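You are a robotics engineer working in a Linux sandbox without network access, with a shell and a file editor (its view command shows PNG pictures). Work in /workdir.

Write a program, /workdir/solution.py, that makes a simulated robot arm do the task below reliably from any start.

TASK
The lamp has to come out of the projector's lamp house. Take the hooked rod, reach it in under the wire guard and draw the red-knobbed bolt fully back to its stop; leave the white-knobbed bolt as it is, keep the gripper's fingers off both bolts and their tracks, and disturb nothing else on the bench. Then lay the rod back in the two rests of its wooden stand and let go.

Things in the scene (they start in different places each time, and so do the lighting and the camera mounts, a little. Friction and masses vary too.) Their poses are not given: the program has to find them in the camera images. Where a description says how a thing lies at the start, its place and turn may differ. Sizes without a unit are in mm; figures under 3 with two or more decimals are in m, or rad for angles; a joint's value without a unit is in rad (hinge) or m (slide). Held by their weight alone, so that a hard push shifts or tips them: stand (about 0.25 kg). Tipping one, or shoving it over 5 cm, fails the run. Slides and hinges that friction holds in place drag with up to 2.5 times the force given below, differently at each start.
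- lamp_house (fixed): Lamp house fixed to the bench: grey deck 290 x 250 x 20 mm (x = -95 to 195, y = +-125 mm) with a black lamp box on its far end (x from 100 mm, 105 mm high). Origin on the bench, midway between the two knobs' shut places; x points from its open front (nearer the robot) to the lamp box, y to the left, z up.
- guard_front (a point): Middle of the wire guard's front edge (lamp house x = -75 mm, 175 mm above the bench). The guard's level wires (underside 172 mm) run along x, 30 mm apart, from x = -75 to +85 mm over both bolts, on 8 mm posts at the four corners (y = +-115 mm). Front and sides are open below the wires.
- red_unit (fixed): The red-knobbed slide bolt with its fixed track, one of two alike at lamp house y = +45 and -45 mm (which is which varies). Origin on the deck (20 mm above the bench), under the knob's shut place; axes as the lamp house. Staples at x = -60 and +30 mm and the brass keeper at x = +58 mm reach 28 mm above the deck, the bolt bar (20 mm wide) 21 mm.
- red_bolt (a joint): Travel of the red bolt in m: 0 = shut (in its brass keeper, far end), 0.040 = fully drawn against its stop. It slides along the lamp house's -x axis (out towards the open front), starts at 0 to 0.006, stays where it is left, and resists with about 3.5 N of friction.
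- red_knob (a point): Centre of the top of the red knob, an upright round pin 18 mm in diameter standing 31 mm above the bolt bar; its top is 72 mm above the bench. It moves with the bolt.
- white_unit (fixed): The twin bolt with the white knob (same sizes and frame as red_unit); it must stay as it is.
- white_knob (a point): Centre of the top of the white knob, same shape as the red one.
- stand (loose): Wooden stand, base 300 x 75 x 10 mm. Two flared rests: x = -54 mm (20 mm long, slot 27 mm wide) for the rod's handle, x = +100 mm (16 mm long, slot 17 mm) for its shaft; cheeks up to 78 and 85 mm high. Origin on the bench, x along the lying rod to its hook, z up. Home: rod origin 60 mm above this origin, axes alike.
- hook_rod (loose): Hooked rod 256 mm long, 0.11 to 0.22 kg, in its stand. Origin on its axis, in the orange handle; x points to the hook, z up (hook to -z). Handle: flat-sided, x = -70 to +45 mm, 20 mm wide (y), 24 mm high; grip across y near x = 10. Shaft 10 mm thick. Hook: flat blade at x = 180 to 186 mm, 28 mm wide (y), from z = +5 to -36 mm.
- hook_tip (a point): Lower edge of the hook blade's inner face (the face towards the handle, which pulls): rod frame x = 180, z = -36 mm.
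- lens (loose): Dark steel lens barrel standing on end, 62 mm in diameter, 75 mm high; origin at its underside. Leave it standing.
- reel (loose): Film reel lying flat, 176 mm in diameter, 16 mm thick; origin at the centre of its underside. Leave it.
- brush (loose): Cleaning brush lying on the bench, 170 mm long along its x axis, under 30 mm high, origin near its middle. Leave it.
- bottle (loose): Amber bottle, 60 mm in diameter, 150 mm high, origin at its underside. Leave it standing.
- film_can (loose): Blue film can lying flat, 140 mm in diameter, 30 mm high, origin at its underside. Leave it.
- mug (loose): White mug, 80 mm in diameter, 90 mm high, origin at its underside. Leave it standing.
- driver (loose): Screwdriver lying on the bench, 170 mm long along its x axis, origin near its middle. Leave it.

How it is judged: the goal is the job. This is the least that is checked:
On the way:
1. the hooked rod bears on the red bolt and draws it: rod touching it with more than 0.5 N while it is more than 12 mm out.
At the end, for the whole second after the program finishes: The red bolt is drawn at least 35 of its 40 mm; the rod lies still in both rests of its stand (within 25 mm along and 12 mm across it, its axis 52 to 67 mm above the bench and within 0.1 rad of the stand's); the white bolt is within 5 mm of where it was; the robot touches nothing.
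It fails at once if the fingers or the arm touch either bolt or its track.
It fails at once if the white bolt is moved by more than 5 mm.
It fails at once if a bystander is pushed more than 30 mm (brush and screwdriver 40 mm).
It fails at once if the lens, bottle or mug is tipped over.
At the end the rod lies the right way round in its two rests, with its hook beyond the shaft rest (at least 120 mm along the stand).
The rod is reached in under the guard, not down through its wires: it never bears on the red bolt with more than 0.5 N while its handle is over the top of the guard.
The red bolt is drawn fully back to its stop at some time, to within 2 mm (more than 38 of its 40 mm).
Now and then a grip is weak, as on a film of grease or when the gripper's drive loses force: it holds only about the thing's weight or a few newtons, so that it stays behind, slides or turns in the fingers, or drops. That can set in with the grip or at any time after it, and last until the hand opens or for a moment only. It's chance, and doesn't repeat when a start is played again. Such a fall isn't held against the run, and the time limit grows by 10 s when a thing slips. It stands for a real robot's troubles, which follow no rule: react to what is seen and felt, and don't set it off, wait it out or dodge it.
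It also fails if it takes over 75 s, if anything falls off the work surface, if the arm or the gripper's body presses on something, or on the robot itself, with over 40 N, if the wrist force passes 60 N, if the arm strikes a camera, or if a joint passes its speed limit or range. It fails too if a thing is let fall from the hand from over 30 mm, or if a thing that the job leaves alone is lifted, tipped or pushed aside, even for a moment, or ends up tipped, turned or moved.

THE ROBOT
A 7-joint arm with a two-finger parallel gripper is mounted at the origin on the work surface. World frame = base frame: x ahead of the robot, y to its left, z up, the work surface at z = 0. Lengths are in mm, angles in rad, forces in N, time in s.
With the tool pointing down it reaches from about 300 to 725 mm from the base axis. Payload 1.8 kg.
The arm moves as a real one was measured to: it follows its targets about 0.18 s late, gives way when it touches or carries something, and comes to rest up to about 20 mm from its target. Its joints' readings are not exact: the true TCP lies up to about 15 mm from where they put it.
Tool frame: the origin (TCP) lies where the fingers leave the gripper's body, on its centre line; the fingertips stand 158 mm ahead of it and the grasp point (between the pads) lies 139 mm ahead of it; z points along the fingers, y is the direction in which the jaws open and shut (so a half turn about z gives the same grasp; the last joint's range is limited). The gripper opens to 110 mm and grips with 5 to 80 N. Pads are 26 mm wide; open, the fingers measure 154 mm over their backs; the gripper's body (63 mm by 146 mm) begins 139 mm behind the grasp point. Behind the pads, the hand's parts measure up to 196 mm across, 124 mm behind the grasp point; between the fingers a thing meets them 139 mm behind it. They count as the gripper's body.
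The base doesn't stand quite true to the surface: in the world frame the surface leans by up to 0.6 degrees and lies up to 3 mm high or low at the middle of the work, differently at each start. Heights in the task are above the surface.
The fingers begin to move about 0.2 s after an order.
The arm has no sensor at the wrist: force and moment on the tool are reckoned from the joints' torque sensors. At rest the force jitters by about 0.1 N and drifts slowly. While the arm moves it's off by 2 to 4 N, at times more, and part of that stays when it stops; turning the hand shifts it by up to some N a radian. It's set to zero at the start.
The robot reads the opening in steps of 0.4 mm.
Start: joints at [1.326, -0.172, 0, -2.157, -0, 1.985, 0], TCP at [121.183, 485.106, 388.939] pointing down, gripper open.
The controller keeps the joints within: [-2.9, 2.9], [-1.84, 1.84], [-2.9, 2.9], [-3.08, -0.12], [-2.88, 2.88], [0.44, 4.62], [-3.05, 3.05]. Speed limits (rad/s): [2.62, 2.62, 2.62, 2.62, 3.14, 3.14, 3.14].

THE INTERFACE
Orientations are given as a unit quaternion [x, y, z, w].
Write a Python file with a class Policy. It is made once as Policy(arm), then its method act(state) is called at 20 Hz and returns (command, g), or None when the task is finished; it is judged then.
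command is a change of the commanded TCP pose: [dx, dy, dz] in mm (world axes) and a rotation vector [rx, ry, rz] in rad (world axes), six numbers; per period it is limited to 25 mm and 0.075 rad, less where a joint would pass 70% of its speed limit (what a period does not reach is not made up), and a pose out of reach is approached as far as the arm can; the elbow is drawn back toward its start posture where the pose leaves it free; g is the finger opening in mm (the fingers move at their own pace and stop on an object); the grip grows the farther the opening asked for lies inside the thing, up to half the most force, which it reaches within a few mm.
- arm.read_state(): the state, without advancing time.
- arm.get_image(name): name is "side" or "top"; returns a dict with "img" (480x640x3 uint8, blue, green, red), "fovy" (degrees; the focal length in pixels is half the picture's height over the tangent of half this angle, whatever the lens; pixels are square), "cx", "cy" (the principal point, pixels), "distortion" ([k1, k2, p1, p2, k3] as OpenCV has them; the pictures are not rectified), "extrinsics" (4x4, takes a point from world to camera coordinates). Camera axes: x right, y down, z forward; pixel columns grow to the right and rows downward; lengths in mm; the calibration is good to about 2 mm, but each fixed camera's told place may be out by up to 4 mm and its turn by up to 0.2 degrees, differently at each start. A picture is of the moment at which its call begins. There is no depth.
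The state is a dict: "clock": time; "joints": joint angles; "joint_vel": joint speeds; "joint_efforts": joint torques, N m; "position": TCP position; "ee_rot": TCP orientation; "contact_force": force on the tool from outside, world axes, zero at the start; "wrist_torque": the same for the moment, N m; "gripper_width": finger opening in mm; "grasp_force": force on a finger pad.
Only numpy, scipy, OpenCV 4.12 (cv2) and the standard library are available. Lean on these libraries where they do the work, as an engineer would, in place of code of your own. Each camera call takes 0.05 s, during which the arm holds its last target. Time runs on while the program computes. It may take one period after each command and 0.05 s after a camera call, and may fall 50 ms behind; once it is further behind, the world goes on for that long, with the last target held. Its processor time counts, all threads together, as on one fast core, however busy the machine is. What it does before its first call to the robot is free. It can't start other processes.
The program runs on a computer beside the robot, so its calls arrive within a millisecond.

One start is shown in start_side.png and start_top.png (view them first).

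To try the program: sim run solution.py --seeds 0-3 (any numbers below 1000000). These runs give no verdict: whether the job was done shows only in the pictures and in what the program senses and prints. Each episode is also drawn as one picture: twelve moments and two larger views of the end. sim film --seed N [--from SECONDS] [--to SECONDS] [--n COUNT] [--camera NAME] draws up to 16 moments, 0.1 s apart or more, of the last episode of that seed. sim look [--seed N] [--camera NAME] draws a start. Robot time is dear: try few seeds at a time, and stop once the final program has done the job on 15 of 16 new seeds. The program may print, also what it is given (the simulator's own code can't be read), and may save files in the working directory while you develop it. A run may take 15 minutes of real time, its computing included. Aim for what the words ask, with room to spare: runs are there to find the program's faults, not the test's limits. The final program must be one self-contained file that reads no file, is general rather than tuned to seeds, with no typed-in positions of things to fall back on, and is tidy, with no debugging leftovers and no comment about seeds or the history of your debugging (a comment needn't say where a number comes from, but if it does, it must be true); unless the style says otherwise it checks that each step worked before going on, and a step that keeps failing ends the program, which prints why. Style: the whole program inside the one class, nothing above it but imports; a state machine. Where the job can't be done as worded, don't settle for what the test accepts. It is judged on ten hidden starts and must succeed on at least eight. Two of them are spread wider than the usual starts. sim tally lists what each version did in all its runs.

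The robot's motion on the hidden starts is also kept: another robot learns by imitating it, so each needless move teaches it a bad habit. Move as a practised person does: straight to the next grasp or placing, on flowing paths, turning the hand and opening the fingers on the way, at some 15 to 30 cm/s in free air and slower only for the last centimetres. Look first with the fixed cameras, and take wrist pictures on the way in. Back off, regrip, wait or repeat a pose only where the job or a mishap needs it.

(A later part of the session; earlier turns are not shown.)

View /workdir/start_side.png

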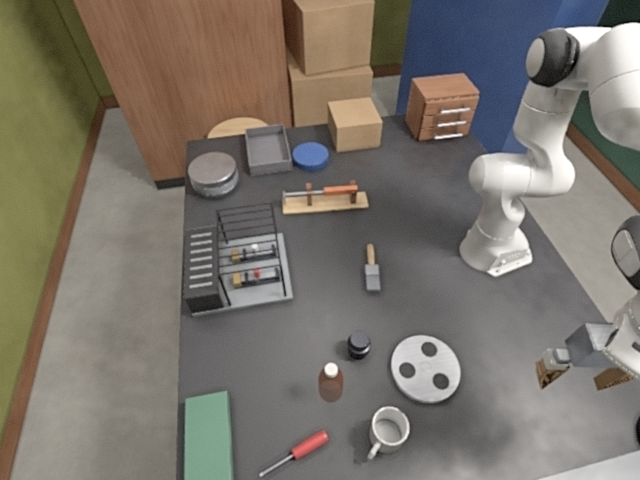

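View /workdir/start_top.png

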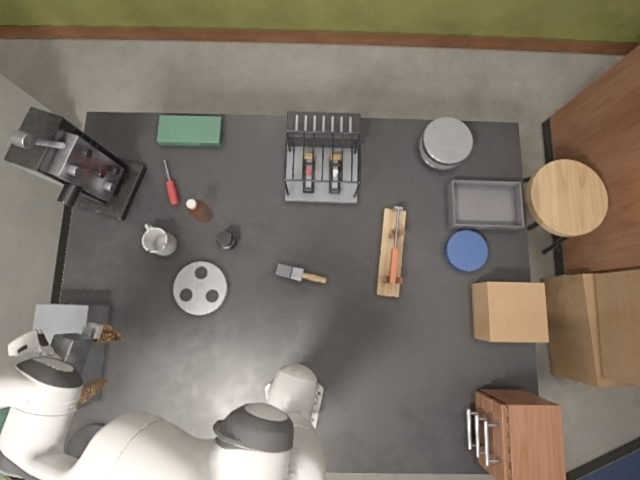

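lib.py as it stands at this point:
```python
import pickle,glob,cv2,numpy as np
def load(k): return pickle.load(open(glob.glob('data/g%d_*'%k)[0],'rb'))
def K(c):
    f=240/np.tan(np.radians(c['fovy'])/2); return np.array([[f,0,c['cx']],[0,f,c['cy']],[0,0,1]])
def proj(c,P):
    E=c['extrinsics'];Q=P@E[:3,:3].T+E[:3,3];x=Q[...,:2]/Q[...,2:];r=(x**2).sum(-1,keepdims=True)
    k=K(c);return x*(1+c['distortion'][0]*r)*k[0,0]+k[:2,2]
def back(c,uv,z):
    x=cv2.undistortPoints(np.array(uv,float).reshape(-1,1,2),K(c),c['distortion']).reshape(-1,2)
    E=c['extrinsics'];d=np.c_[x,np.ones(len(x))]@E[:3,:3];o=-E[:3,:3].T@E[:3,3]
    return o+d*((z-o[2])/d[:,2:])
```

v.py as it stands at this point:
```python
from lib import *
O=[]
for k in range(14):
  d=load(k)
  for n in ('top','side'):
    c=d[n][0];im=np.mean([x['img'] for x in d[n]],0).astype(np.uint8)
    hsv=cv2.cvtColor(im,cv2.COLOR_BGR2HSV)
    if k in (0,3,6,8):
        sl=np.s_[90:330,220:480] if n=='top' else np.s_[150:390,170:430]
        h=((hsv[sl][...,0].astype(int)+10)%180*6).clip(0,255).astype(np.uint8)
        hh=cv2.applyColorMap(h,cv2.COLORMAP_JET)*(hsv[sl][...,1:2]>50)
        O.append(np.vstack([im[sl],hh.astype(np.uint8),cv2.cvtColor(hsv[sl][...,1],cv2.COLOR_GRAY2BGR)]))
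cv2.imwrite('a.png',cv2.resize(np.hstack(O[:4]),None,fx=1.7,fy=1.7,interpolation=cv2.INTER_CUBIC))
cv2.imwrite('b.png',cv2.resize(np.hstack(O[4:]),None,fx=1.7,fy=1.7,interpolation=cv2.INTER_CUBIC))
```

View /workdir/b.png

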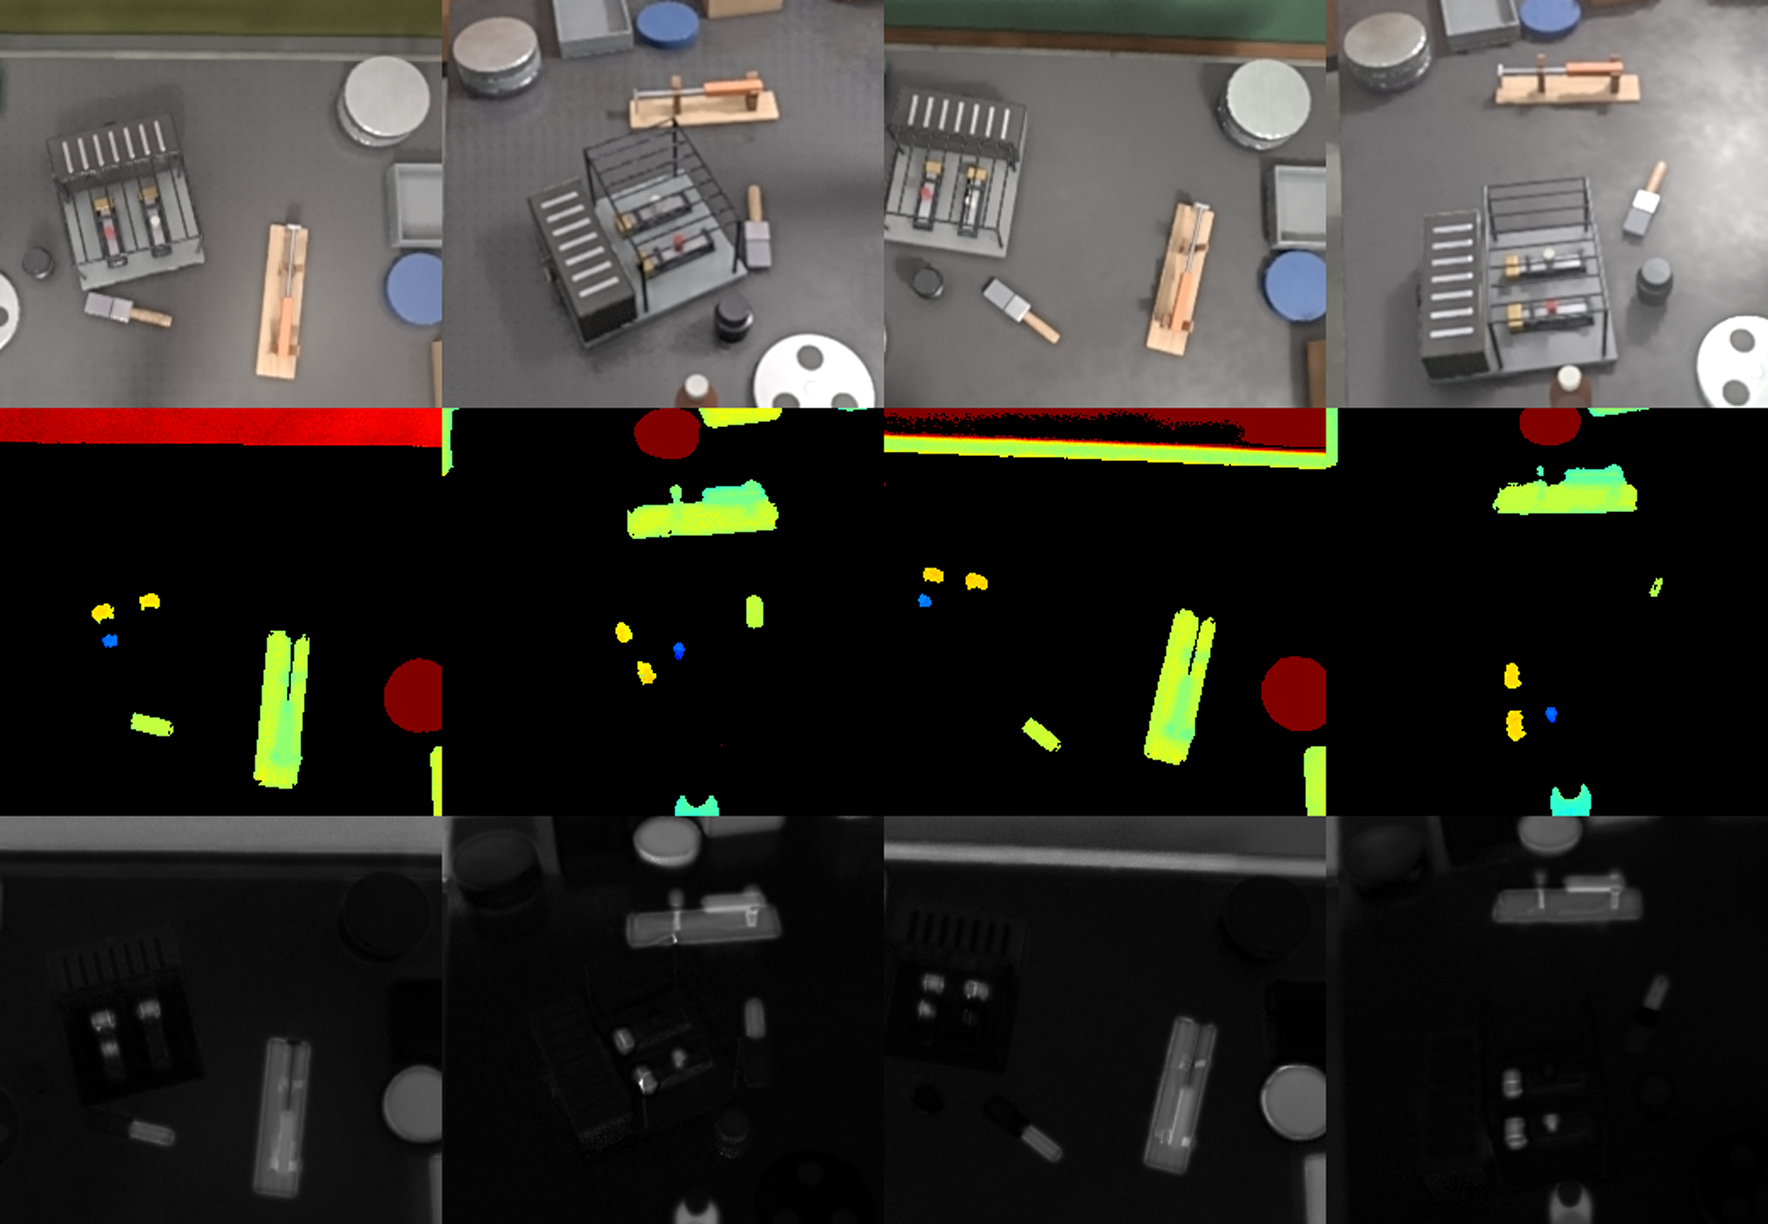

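```bash
cd /workdir; cat > v.py <<'E'
from lib import *
for k in range(14):
  d=load(k); out=[]
  for n in ('top','side'):
    c=d[n][0];im=c['img']
    hsv=cv2.cvtColor(cv2.GaussianBlur(im,(3,3),0),cv2.COLOR_BGR2HSV).astype(int);h=(hsv[...,0]+10)%180-10;s=hsv[...,1]
    def blobs(m,z,lo,hi):
        N,L,S,C=cv2.connectedComponentsWithStats(m.astype(np.uint8))
        r=[(back(c,C[i],z)[0],S[i,4],L==i) for i in range(1,N) if lo<=S[i,4]<=hi]
        return [x for x in r if 300<x[0][0]<850 and -480<x[0][1]<300]
    br=blobs((h>=17)&(h<=25)&(s>55),44,15,200);rd=blobs((abs(h+1)<5)&(s>55),62,6,120);w=blobs((h>6)&(h<18)&(s>50),10,900,3500)
    print(k,n,[(tuple(x[0][:2].round().astype(int).tolist()),int(x[1])) for x in br],'R',[(x[0][:2].round().tolist(),int(x[1])) for x in rd],end=' W ')
    for x in w:
        P=back(c,np.argwhere(x[2])[:,::-1],10)[:,:2].astype(np.float32);print(np.round(np.hstack(cv2.minAreaRect(P)),1),end='')
    print()
E
python3 v.py
cat > exp1.py <<'E'
import numpy as np, pickle, cv2, sys
from scipy.spatial.transform import Rotation as R
class Policy:
    def __init__(s, arm):
        s.arm=arm; s.g=s.run(); s.log=[]; s.pics=[]
    def act(s, st):
        s.st=st
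        return next(s.g,None)
    def snap(s):
        d={}
        for n in('top','side'):
            st=s.arm.read_state(); d[n]=s.arm.get_image(n); d[n]['st']=st
        s.pics.append(d)
    def go(s,p,yaw,T,g,wait=1.0):
        p=np.array(p,float); r=R.from_euler('z',yaw)*R.from_euler('x',np.pi)
        p0,r0=s.p.copy(),s.r; rv=(r*r0.inv()).as_rotvec(); n=int(T*20)
        for i in range(n+int(wait*20)):
            u=min(1,(i+1)/n); u=u*u*(3-2*u)
            pn=p0+(p-p0)*u; rn=R.from_rotvec(rv*u)*r0
            c=np.r_[pn-s.p,(rn*s.r.inv()).as_rotvec()]; s.p,s.r=pn,rn
            s.log.append((s.st,s.p.copy(),s.r.as_quat()))
            yield c,g
        print(s.st['clock'],(s.st['position']-s.p).round(1),(R.from_quat(s.st['ee_rot'])*s.r.inv()).as_rotvec().round(4),s.st['contact_force'].round(1),s.st['joints'].round(2))
        s.snap()
    def run(s):
        s.p=s.st['position'].copy(); s.r=R.from_quat(s.st['ee_rot']); s.snap()
        yield from s.go([450,50,400],0.1,2.5,60)
        yield from s.go([450,-270,290],-0.3,2,60)
        yield from s.go([450,-270,260],-0.3,0.7,60)
        yield from s.go([450,-50,290],0,1.5,20)
        yield from s.go([460,-50,290],0,.5,20)
        yield from s.go([450,-50,290],0,.5,20)
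        yield from s.go([450,-50,280],0,.5,20)
        pickle.dump((s.log,s.pics),open('/workdir/data/e1.pkl','wb'))
E
sim run exp1.py --seeds 3
```

```text
0 top [((754, -96), 87), ((695, -168), 99)] R [([654.0, -130.0], 39)] W [ 415.9 -390.8   92.5  311.7   69.8]
0 side [((695, -161), 65), ((750, -89), 95)] R [([646.0, -124.0], 53)] W [ 409.2 -401.4  166.5  310.3   79. ]
1 top [((676, -36), 17), ((647, 38), 32), ((487, -302), 172), ((404, -265), 35)] R [([621.0, -67.0], 36)] W [ 380.1 -282.4   89.1  311.7   66.8]
1 side [((500, -278), 61)] R [([623.0, -60.0], 24)] W [ 374.5 -313.3  155.3  311.7   67.2]
2 top [((674, 11), 73), ((635, -66), 64)] R [([580.0, -36.0], 22)] W [ 462.6 -370.4   96.4  313.8   71.7]
2 side [((637, -57), 70), ((678, 24), 96)] R [([581.0, -26.0], 42)] W [ 463.2 -380.4  166.6  312.1   74.3]
3 top [((668, 12), 92), ((668, -79), 67)] R [([601.0, -79.0], 40)] W [ 475.8 -354.4   96.2  313.8   79.4]
3 side [((583, -324), 113), ((509, -302), 20), ((663, -70), 89), ((665, 18), 124)] R [([600.0, -73.0], 59)] W [ 471.2 -365.   156.8  305.1   83.5]
4 top [((736, -91), 81), ((726, 1), 78)] R [([674.0, -98.0], 52)] W [ 469.2 -225.2   87.1  313.1   66. ]
4 side [((740, -83), 77), ((729, 9), 93)] R [([678.0, -91.0], 33)] W [ 468.6 -227.4  136.3  298.2   74.9]
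5 top [((699, 65), 73), ((689, 151), 67), ((569, -225), 140), ((499, -212), 53), ((331, -193), 26)] R [([626.0, 147.0], 30)] W [ 466.8 -231.9   88.5  305.8   78.6]
5 side [((579, -205), 140), ((356, -164), 23), ((506, -187), 56), ((701, 70), 85), ((690, 157), 127)] R [([627.0, 144.0], 57)] W [ 468.6 -249.   141.5  302.    79.3]
6 top [((636, -31), 66), ((613, 64), 72)] R [([550.0, 44.0], 45)] W [ 428.1 -298.6   90.4  311.    83.7]
6 side [((636, -19), 62), ((610, 67), 81)] R [([551.0, 46.0], 40)] W [ 428.  -319.5  152.1  310.4   84.1]
7 top [((665, 77), 27), ((643, 61), 17), ((628, -10), 117)] R [([565.0, 7.0], 21)] W [ 377.2 -282.    90.6  311.8   77.3]
7 side [((630, -7), 81), ((657, 79), 126)] R [([570.0, 11.0], 41)] W [ 376.  -298.8  145.8  308.5   78.1]
8 top [((677, 166), 77), ((665, 80), 92)] R [([616.0, 176.0], 38)] W [ 472.3 -335.8   91.7  312.4   77.8]
8 side [((662, 81), 96), ((672, 168), 126)] R [([614.0, 172.0], 38)] W [ 470.3 -357.   143.4  301.9   81.3]
9 top [((656, -149), 84), ((636, -64), 81)] R [([577.0, -80.0], 34)] W [ 426.6 -295.8   91.7  314.2   69.1]
9 side [((657, -134), 57), ((633, -47), 78)] R [([574.0, -66.0], 30)] W [ 413.7 -309.2  151.8  299.    70.4]
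10 top [((730, 62), 70), ((691, -23), 81)] R [([634.0, 3.0], 25)] W [ 480.4 -349.6   89.6  312.8   65.1]
10 side [((693, -10), 71), ((727, 72), 80)] R [([634.0, 14.0], 30)] W [ 471.3 -365.2  153.6  312.2   66.5]
11 top [((615, -33), 86), ((602, 59), 89)] R [([544.0, 52.0], 42)] W [ 398.  -254.4   91.1  314.1   82.7]
11 side [((620, -28), 53), ((611, 64), 94)] R [([553.0, 53.0], 25)] W [ 407.9 -259.2  305.3  140.9    0.5]
12 top [((676, -41), 26), ((668, 58), 29)] R [([620.0, -44.0], 30)] W [ 476.6 -321.9   85.9  306.8   67.8]
12 side [((675, -17), 25), ((665, 74), 39)] R [] W [ 473.1 -332.6  141.9  288.7   76.9]
13 top [((753, -10), 63), ((733, 84), 60), ((624, -263), 28)] R [([696.0, -22.0], 45)] W [ 496.3 -265.1   90.6  311.4   82.6]
13 side [((618, -233), 31), ((748, -6), 53), ((726, 88), 86)] R [([689.0, -16.0], 36)] W [ 487.8 -283.6  141.8  306.5   82.9]
seed 3: ran (17.3 s)
  peaks (forces smoothed over 0.04 s; joint_speed as a share of its limit): {'wrist_N': 1.04, 'joint_speed': 0.21}
  printed:
    3.6 [-3.8 -1.5 -2.1] [-0.0129  0.0032 -0.0047] [ 0.2 -3.8 -2.2] [ 0.41 -0.34 -0.27 -2.29 -0.11  1.95  0.1 ]
    6.7 [-4.1  2.  -1.9] [-0.0074  0.0134 -0.006 ] [-0.1 -1.4 -0.6] [-0.24 -0.01 -0.3  -2.24 -0.02  2.22 -0.22]
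    8.5 [ 0.5 -0.4 -0.8] [-0.0054  0.0179 -0.0089] [ 0.3 -3.4 -1.5] [-0.37  0.05 -0.17 -2.25 -0.01  2.29 -0.22]
    11.1 [ 8.2 -3.6 -4.3] [-0.0056 -0.0096  0.0178] [-0.2 -3.8 -2.4] [-0.19 -0.18  0.08 -2.45  0.01  2.28 -0.14]
    12.7 [-1.5 -1.9 -4.1] [-0.001  -0.0106  0.0178] [-0.8 -3.4 -3.4] [-0.17 -0.18  0.05 -2.45  0.01  2.28 -0.14]
    14.3 [ 8.3 -2.6 -4.2] [ 0.0022 -0.0107  0.0157] [-0.7 -2.2 -3.2] [-0.15 -0.18  0.04 -2.45  0.01  2.28 -0.14]
    15.9 [ 2.8 -1.9 -0.6] [0.0056 0.0036 0.0156] [-0.5 -3.8 -2.1] [-0.14 -0.18  0.03 -2.46  0.01  2.28 -0.14]
seed 3 drawn, picture: /workdir/pics/film_15_3.png
1 run
```

```bash
cd /workdir; cat > v.py <<'E'
from lib import *
log,pics=pickle.load(open('data/e1.pkl','rb'))
O=[]
for i in (1,3,4):
    O.append(np.hstack([cv2.resize(pics[i]['top']['img'][90:350,220:520],None,fx=2,fy=2,interpolation=cv2.INTER_CUBIC),cv2.resize(pics[i]['side']['img'][40:300,200:500],None,fx=2,fy=2,interpolation=cv2.INTER_CUBIC)]))
cv2.imwrite('a.png',np.vstack(O))
for st,p,q in log[::4]: print(round(st['clock'],2),p.round(1),(st['position']-p).round(1),st['contact_force'].round(1),st['gripper_width'])
E
python3 v.py; python3 -c "import matplotlib"
```

View /workdir/a.png

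View /workdir/pics/film_15_3.png

```text
0.0 [121.7 485.2 384.5] [-0.4  0.5 -0. ] [0. 0. 0.] 110.376
0.3 [130.6 473.5 384.9] [-9.1 12.2 -0.4] [-0.5  0.1 -0.1] 110.376
0.5 [149.5 448.5 385.8] [-21.4  34.   -2.7] [-1.4 -1.7 -0.6] 63.126000000000005
0.7 [176.4 412.7 387.1] [-27.8  52.1  -5.9] [ 0.1 -0.7 -2. ] 60.102000000000004
0.9 [209.5 368.9 388.6] [-31.1  63.1  -5.6] [-0.6 -0.3 -3.2] 60.102000000000004
1.1 [246.6 319.7 390.4] [-33.   68.5  -4.3] [-0.9 -0.2 -1.3] 60.102000000000004
1.3 [285.7 267.9 392.2] [-34.   68.8  -3.6] [ 0.8  0.6 -2.3] 60.102000000000004
1.5 [324.8 216.  394.1] [-33.9  65.7  -3. ] [-0.9 -2.  -1.1] 60.102000000000004
1.7 [361.9 166.9 395.8] [-32.8  59.9  -2.7] [-0.8 -1.9 -1.4] 60.102000000000004
1.9 [394.9 123.  397.4] [-34.   50.3  -5.5] [-0.2 -2.  -2.6] 60.102000000000004
2.1 [421.9  87.3 398.7] [-35.   38.8  -4.4] [-1.1 -3.2 -3. ] 60.102000000000004
2.3 [440.8  62.2 399.6] [-29.3  26.6  -2.1] [-0.8 -2.9 -1.2] 60.102000000000004
2.5 [449.6  50.5 400. ] [-17.9  11.4  -2. ] [ 0.4 -2.4 -2. ] 60.102000000000004
2.7 [450.  50. 400.] [-6.1 -2.3 -2.8] [-1.1 -3.6 -3.6] 60.102000000000004
2.9 [450.  50. 400.] [-3.1 -3.7 -3.4] [ 0.5 -3.9 -1.3] 60.102000000000004
3.1 [450.  50. 400.] [-3.4 -1.7 -2.8] [ 0.8 -3.5 -2.2] 60.102000000000004
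3.3 [450.  50. 400.] [-3.7 -1.6 -2.1] [ 0.7 -4.  -2.2] 60.102000000000004
3.5 [450.  50. 400.] [-3.8 -1.6 -2. ] [ 0.5 -4.2 -2.2] 60.102000000000004
3.8 [450.   44.9 398.2] [-3.9  3.9 -0.4] [-0.4 -3.6 -2.5] 60.102000000000004
4.0 [450.   24.  391.1] [-3.5 21.3  6.2] [ 0.9 -1.3 -2.2] 60.102000000000004
4.2 [450.   -9.3 379.6] [-0.9 36.9 14.8] [-0.  -0.8 -0.7] 60.102000000000004
4.4 [450.  -51.2 365.2] [ 1.1 47.7 19.5] [-1.2 -2.5 -0.8] 60.102000000000004
4.6 [450.  -98.  349.1] [ 0.9 53.  21.1] [ 0.9 -1.8 -0.4] 60.102000000000004
4.8 [ 450.  -145.7  332.7] [-0.3 54.  21.8] [ 0.1 -0.5 -1.4] 60.102000000000004
5.0 [ 450.  -190.6  317.3] [-2.5 51.  20.3] [ 0.  -3.1 -2.5] 60.102000000000004
5.2 [ 450.  -228.7  304.2] [-7.1 45.4 15. ] [-0.9 -2.  -2.3] 60.102000000000004
5.4 [ 450.  -256.2  294.7] [-8.6 35.5 11. ] [-0.3 -3.6 -1.6] 60.102000000000004
5.6 [ 450.  -269.4  290.2] [-7.8 19.8  5.5] [ 0.8 -3.3 -2.7] 60.102000000000004
5.8 [ 450. -270.  290.] [-7.   3.4 -1. ] [ 1.2 -4.2 -1.5] 60.102000000000004
6.0 [ 450. -270.  290.] [-5.2  1.  -2.5] [ 0.1 -2.7 -2.6] 60.102000000000004
6.2 [ 450. -270.  290.] [-3.9  2.4 -2. ] [ 0.1 -1.6 -1.6] 60.102000000000004
6.4 [ 450. -270.  290.] [-4.   2.2 -1.9] [-0.  -1.6 -1.4] 60.102000000000004
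6.6 [ 450. -270.  290.] [-4.1  2.  -1.9] [-0.  -1.4 -0.8] 60.102000000000004
6.9 [ 450.  -270.   286.5] [-4.   2.1  1.7] [-0.2 -1.4 -0.7] 60.102000000000004
7.1 [ 450. -270.  275.] [-3.8  2.  12.4] [-0.6 -2.6 -0.4] 60.102000000000004
7.3 [ 450.  -270.   263.5] [-1.6  0.8 17.1] [-1.  -3.1 -1.5] 60.102000000000004
7.5 [ 450. -270.  260.] [-0.  -0.1  7.7] [-0.1 -3.9 -2.5] 60.102000000000004
7.7 [ 450. -270.  260.] [ 0.3 -0.4 -0.2] [ 0.7 -3.1 -1. ] 60.102000000000004
7.9 [ 450. -270.  260.] [ 0.4 -0.5 -0.6] [ 0.6 -3.1 -1.1] 60.102000000000004
8.1 [ 450. -270.  260.] [ 0.4 -0.5 -0.7] [ 0.5 -3.1 -1. ] 60.102000000000004
8.3 [ 450. -270.  260.] [ 0.5 -0.5 -0.7] [ 0.5 -3.3 -1.3] 60.102000000000004
8.5 [ 450.  -269.3  260.1] [ 0.5 -1.1 -0.9] [ 0.3 -3.4 -1.5] 60.102000000000004
8.8 [ 450.  -253.7  262.2] [  0.8 -16.2  -3.1] [-0.1 -3.3 -1.7] 60.102000000000004
9.0 [ 450.  -222.5  266.5] [  4.4 -38.3  -8.2] [ 0.6 -4.3 -2.3] 21.924000000000003
9.2 [ 450.  -181.9  272. ] [  8.1 -52.6 -13. ] [-1.5 -4.1 -2. ] 20.034
9.4 [ 450.  -138.1  278. ] [ 10.2 -56.8 -13.2] [ 0.5 -4.4 -2.6] 20.034
9.6 [450.  -97.5 283.5] [ 11.2 -51.6 -11.5] [-0.4 -2.8 -1.5] 20.034
9.8 [450.  -66.3 287.8] [ 11.1 -39.6  -9.6] [ 0.1 -2.6 -1.4] 20.034
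10.0 [450.  -50.7 289.9] [ 10.3 -21.9  -7.2] [ 0.9 -1.9 -1.2] 20.034
10.2 [450. -50. 290.] [ 9.1 -4.9 -4.6] [ 0.1 -3.  -1.8] 20.034
10.4 [450. -50. 290.] [ 8.5 -3.  -4.2] [-0.2 -4.3 -2.8] 20.034
10.6 [450. -50. 290.] [ 8.3 -3.1 -4.4] [-0.7 -3.8 -2.5] 20.034
10.8 [450. -50. 290.] [ 8.2 -3.6 -4.4] [-0.4 -4.  -2.5] 20.034
11.0 [450. -50. 290.] [ 8.2 -3.7 -4.3] [-0.4 -3.8 -2.3] 20.034
11.3 [452.2 -50.  290. ] [ 6.1 -3.5 -4.3] [-0.3 -3.9 -2.6] 20.034
11.5 [457.8 -50.  290. ] [ 0.4 -3.3 -4.3] [-0.7 -3.6 -2.9] 20.034
11.7 [460. -50. 290.] [-1.6 -2.7 -4.3] [-1.  -3.6 -2.9] 20.034
11.9 [460. -50. 290.] [-1.5 -2.1 -4.2] [-0.8 -3.5 -3.2] 20.034
12.1 [460. -50. 290.] [-1.5 -2.1 -4.1] [-0.8 -3.4 -3.1] 20.034
12.3 [460. -50. 290.] [-1.5 -2.1 -4.1] [-0.6 -3.4 -3.1] 20.034
12.5 [460. -50. 290.] [-1.5 -2.  -4.1] [-0.8 -3.4 -3.1] 20.034
12.7 [459.7 -50.  290. ] [-1.2 -1.9 -4.1] [-0.8 -3.4 -3.4] 20.034
13.0 [455. -50. 290.] [ 3.5 -1.9 -4.1] [-1.  -3.2 -3.3] 20.034
13.2 [450.3 -50.  290. ] [ 8.2 -2.2 -4.1] [-0.9 -3.  -3.2] 20.034
13.4 [450. -50. 290.] [ 8.4 -2.7 -4.1] [-0.8 -2.8 -3.6] 20.034
13.6 [450. -50. 290.] [ 8.3 -2.8 -4.2] [-0.5 -2.6 -3.7] 20.034
13.8 [450. -50. 290.] [ 8.3 -2.7 -4.2] [-0.7 -2.5 -3.1] 20.034
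14.0 [450. -50. 290.] [ 8.3 -2.6 -4.2] [-0.6 -2.4 -3.1] 20.034
14.2 [450. -50. 290.] [ 8.3 -2.6 -4.2] [-0.7 -2.1 -3.1] 20.034
14.5 [450.  -50.  287.8] [ 8.3 -2.6 -2.1] [-0.7 -2.2 -3.2] 20.034
14.7 [450.  -50.  282.2] [ 7.6 -2.5  2.8] [-1.2 -1.3 -3.1] 20.034
14.9 [450. -50. 280.] [ 4.8 -2.2  1.8] [-1.  -2.6 -2.5] 20.034
15.1 [450. -50. 280.] [ 2.9 -2.  -0.5] [-1.3 -3.8 -2.8] 20.034
15.3 [450. -50. 280.] [ 2.8 -2.  -0.6] [-0.9 -3.7 -2.2] 20.034
15.5 [450. -50. 280.] [ 2.8 -2.  -0.6] [-0.7 -3.7 -2.3] 20.034
15.7 [450. -50. 280.] [ 2.8 -1.9 -0.6] [-0.5 -3.7 -2.2] 20.034
Traceback (most recent call last):
  File "<string>", line 1, in <module>
    import matplotlib
ModuleNotFoundError: No module named 'matplotlib'
```

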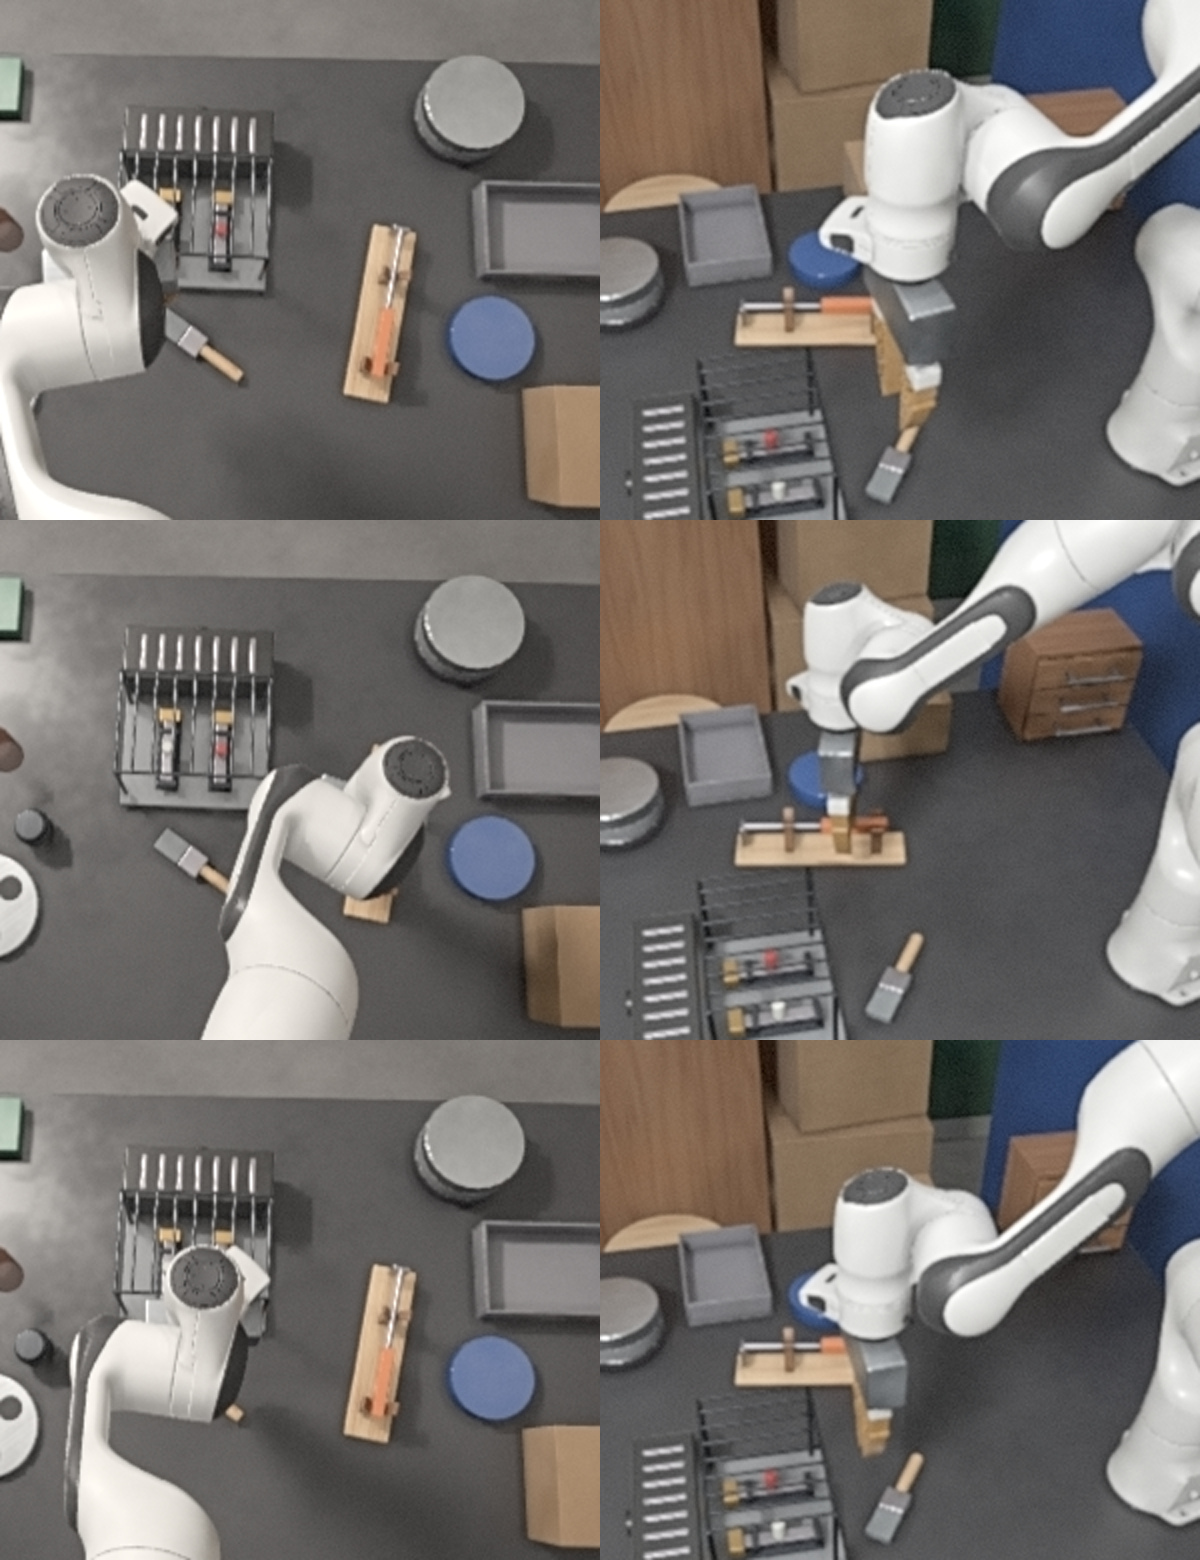

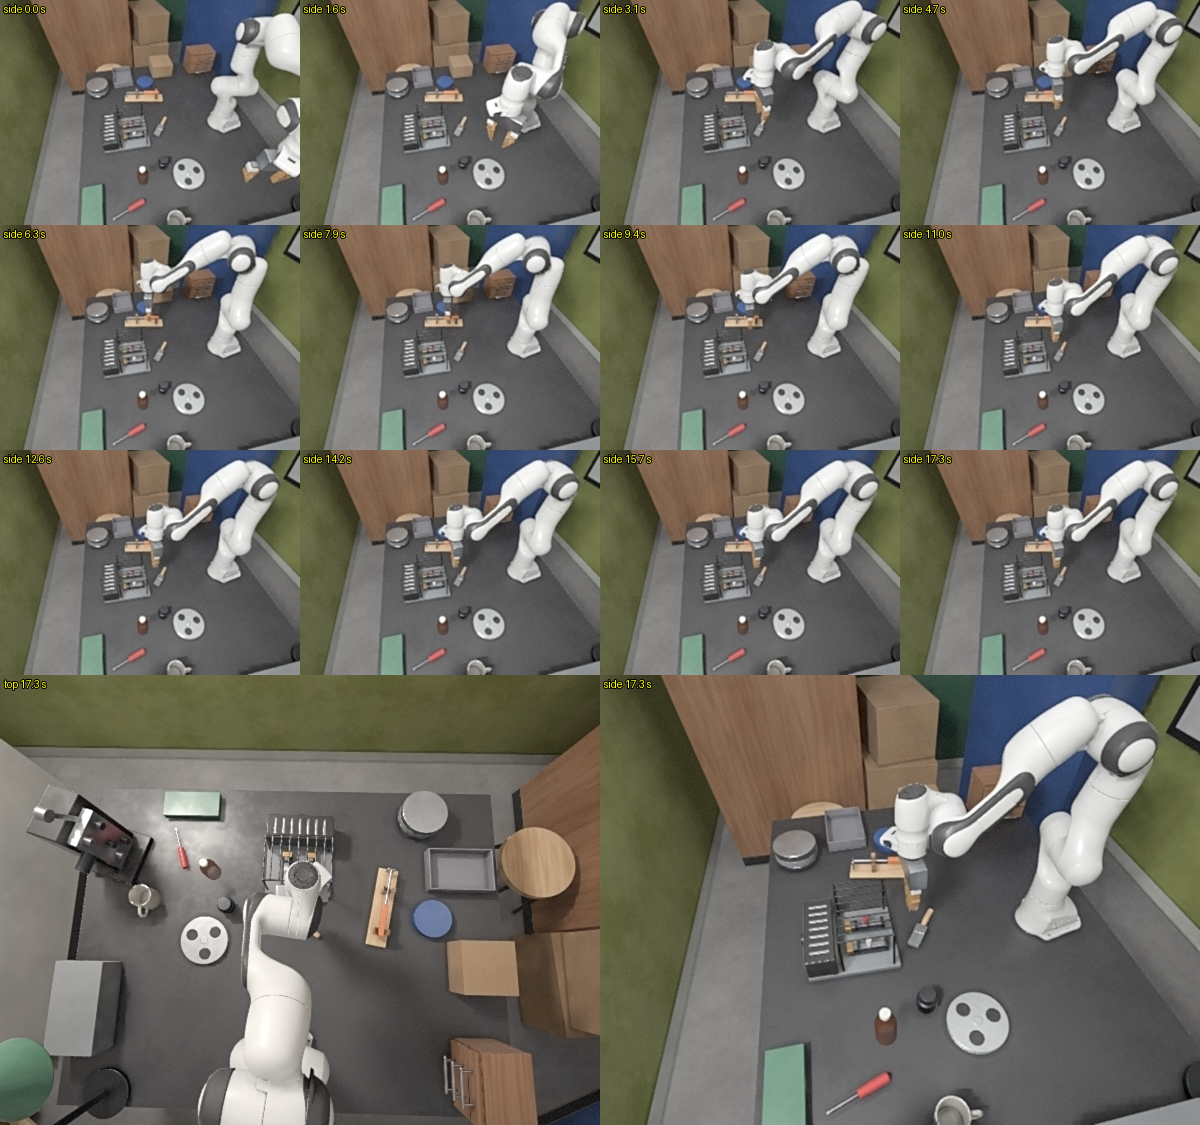

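```bash
cd /workdir; cat > v.py <<'E'
from lib import *
def rect(c,im,o,yaw,z,xr,yr,s=2):
    X,Y=np.meshgrid(np.arange(xr[0],xr[1],1/s),-np.arange(yr[0],yr[1],1/s))
    P=np.stack([o[0]+X*np.cos(yaw)-Y*np.sin(yaw),o[1]+X*np.sin(yaw)+Y*np.cos(yaw),0*X+z],-1)
    uv=proj(c,P).astype(np.float32);return cv2.remap(im,uv[...,0],uv[...,1],cv2.INTER_CUBIC)
def grid(im,xr,yr,s=2):
    im=im.clip(0,255).astype(np.uint8).copy()
    for x in range(-200,300,20):
        for y in range(-200,200,20):
            cv2.circle(im,(int((x-xr[0])*s),int((-y-yr[0])*s)),3 if x%100==0 and y%100==0 else 1,(0,255,0),-1)
    return im
kp={0:((754,-96),(695,-168)),2:((674,11),(635,-66)),3:((668,12),(668,-79)),4:((726,1),(736,-91)),5:((689,151),(699,65)),6:((613,64),(636,-31)),8:((677,166),(665,80)),9:((636,-64),(656,-149)),10:((730,62),(691,-23)),11:((602,59),(615,-33)),13:((733,84),(753,-10))}
xr=(-120,220);yr=(-140,140);A={20:[],48:[],105:[]};ref=None
for k in [3]+list(kp):
    a,b=np.array(kp[k],float);v=a-b;yaw=np.arctan2(v[1],v[0])-np.pi/2;o=(a+b)/2-58*np.array([np.cos(yaw),np.sin(yaw)])
    d=load(k);c=d['top'][0];im=np.mean([x['img'] for x in d['top']],0).astype(np.float32)
    for it in range(3):
        r=rect(c,im,o,yaw,40,(-100,80),(-80,80),1).mean(2)
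        if ref is None: ref=r
        W=np.eye(2,3,dtype=np.float32);_,W=cv2.findTransformECC(ref,r,W,cv2.MOTION_EUCLIDEAN)
        q=W@[100,80,1]-[100,80];o=o+np.array([[np.cos(yaw),-np.sin(yaw)],[np.sin(yaw),np.cos(yaw)]])@[q[0],-q[1]];yaw-=np.arctan2(W[1,0],W[0,0])
    for z in A:A[z].append(rect(c,im,o,yaw,z,xr,yr))
cv2.imwrite('a.png',np.vstack([np.hstack([grid(np.mean(A[z],0)*1.3,xr,yr) for z in (20,48)]),np.hstack([grid(np.mean(A[105],0)*1.3,xr,yr),grid(A[48][0]*1.3,xr,yr)])]))
log,pics=pickle.load(open('data/e1.pkl','rb'))
f=lambda im,x,y,w,h,s:cv2.resize(im[y:y+h,x:x+w],None,fx=s,fy=s,interpolation=cv2.INTER_CUBIC)
cv2.imwrite('b.png',np.vstack([np.hstack([f(pics[0]['top']['img'],0,280,140,140,5),f(pics[0]['side']['img'],500,280,140,140,5)]),np.hstack([f(pics[1]['side']['img'],280,140,140,140,5),f(pics[2]['side']['img'],250,90,140,140,5)])]))
E
python3 v.py
```

View /workdir/a.png

View /workdir/b.png

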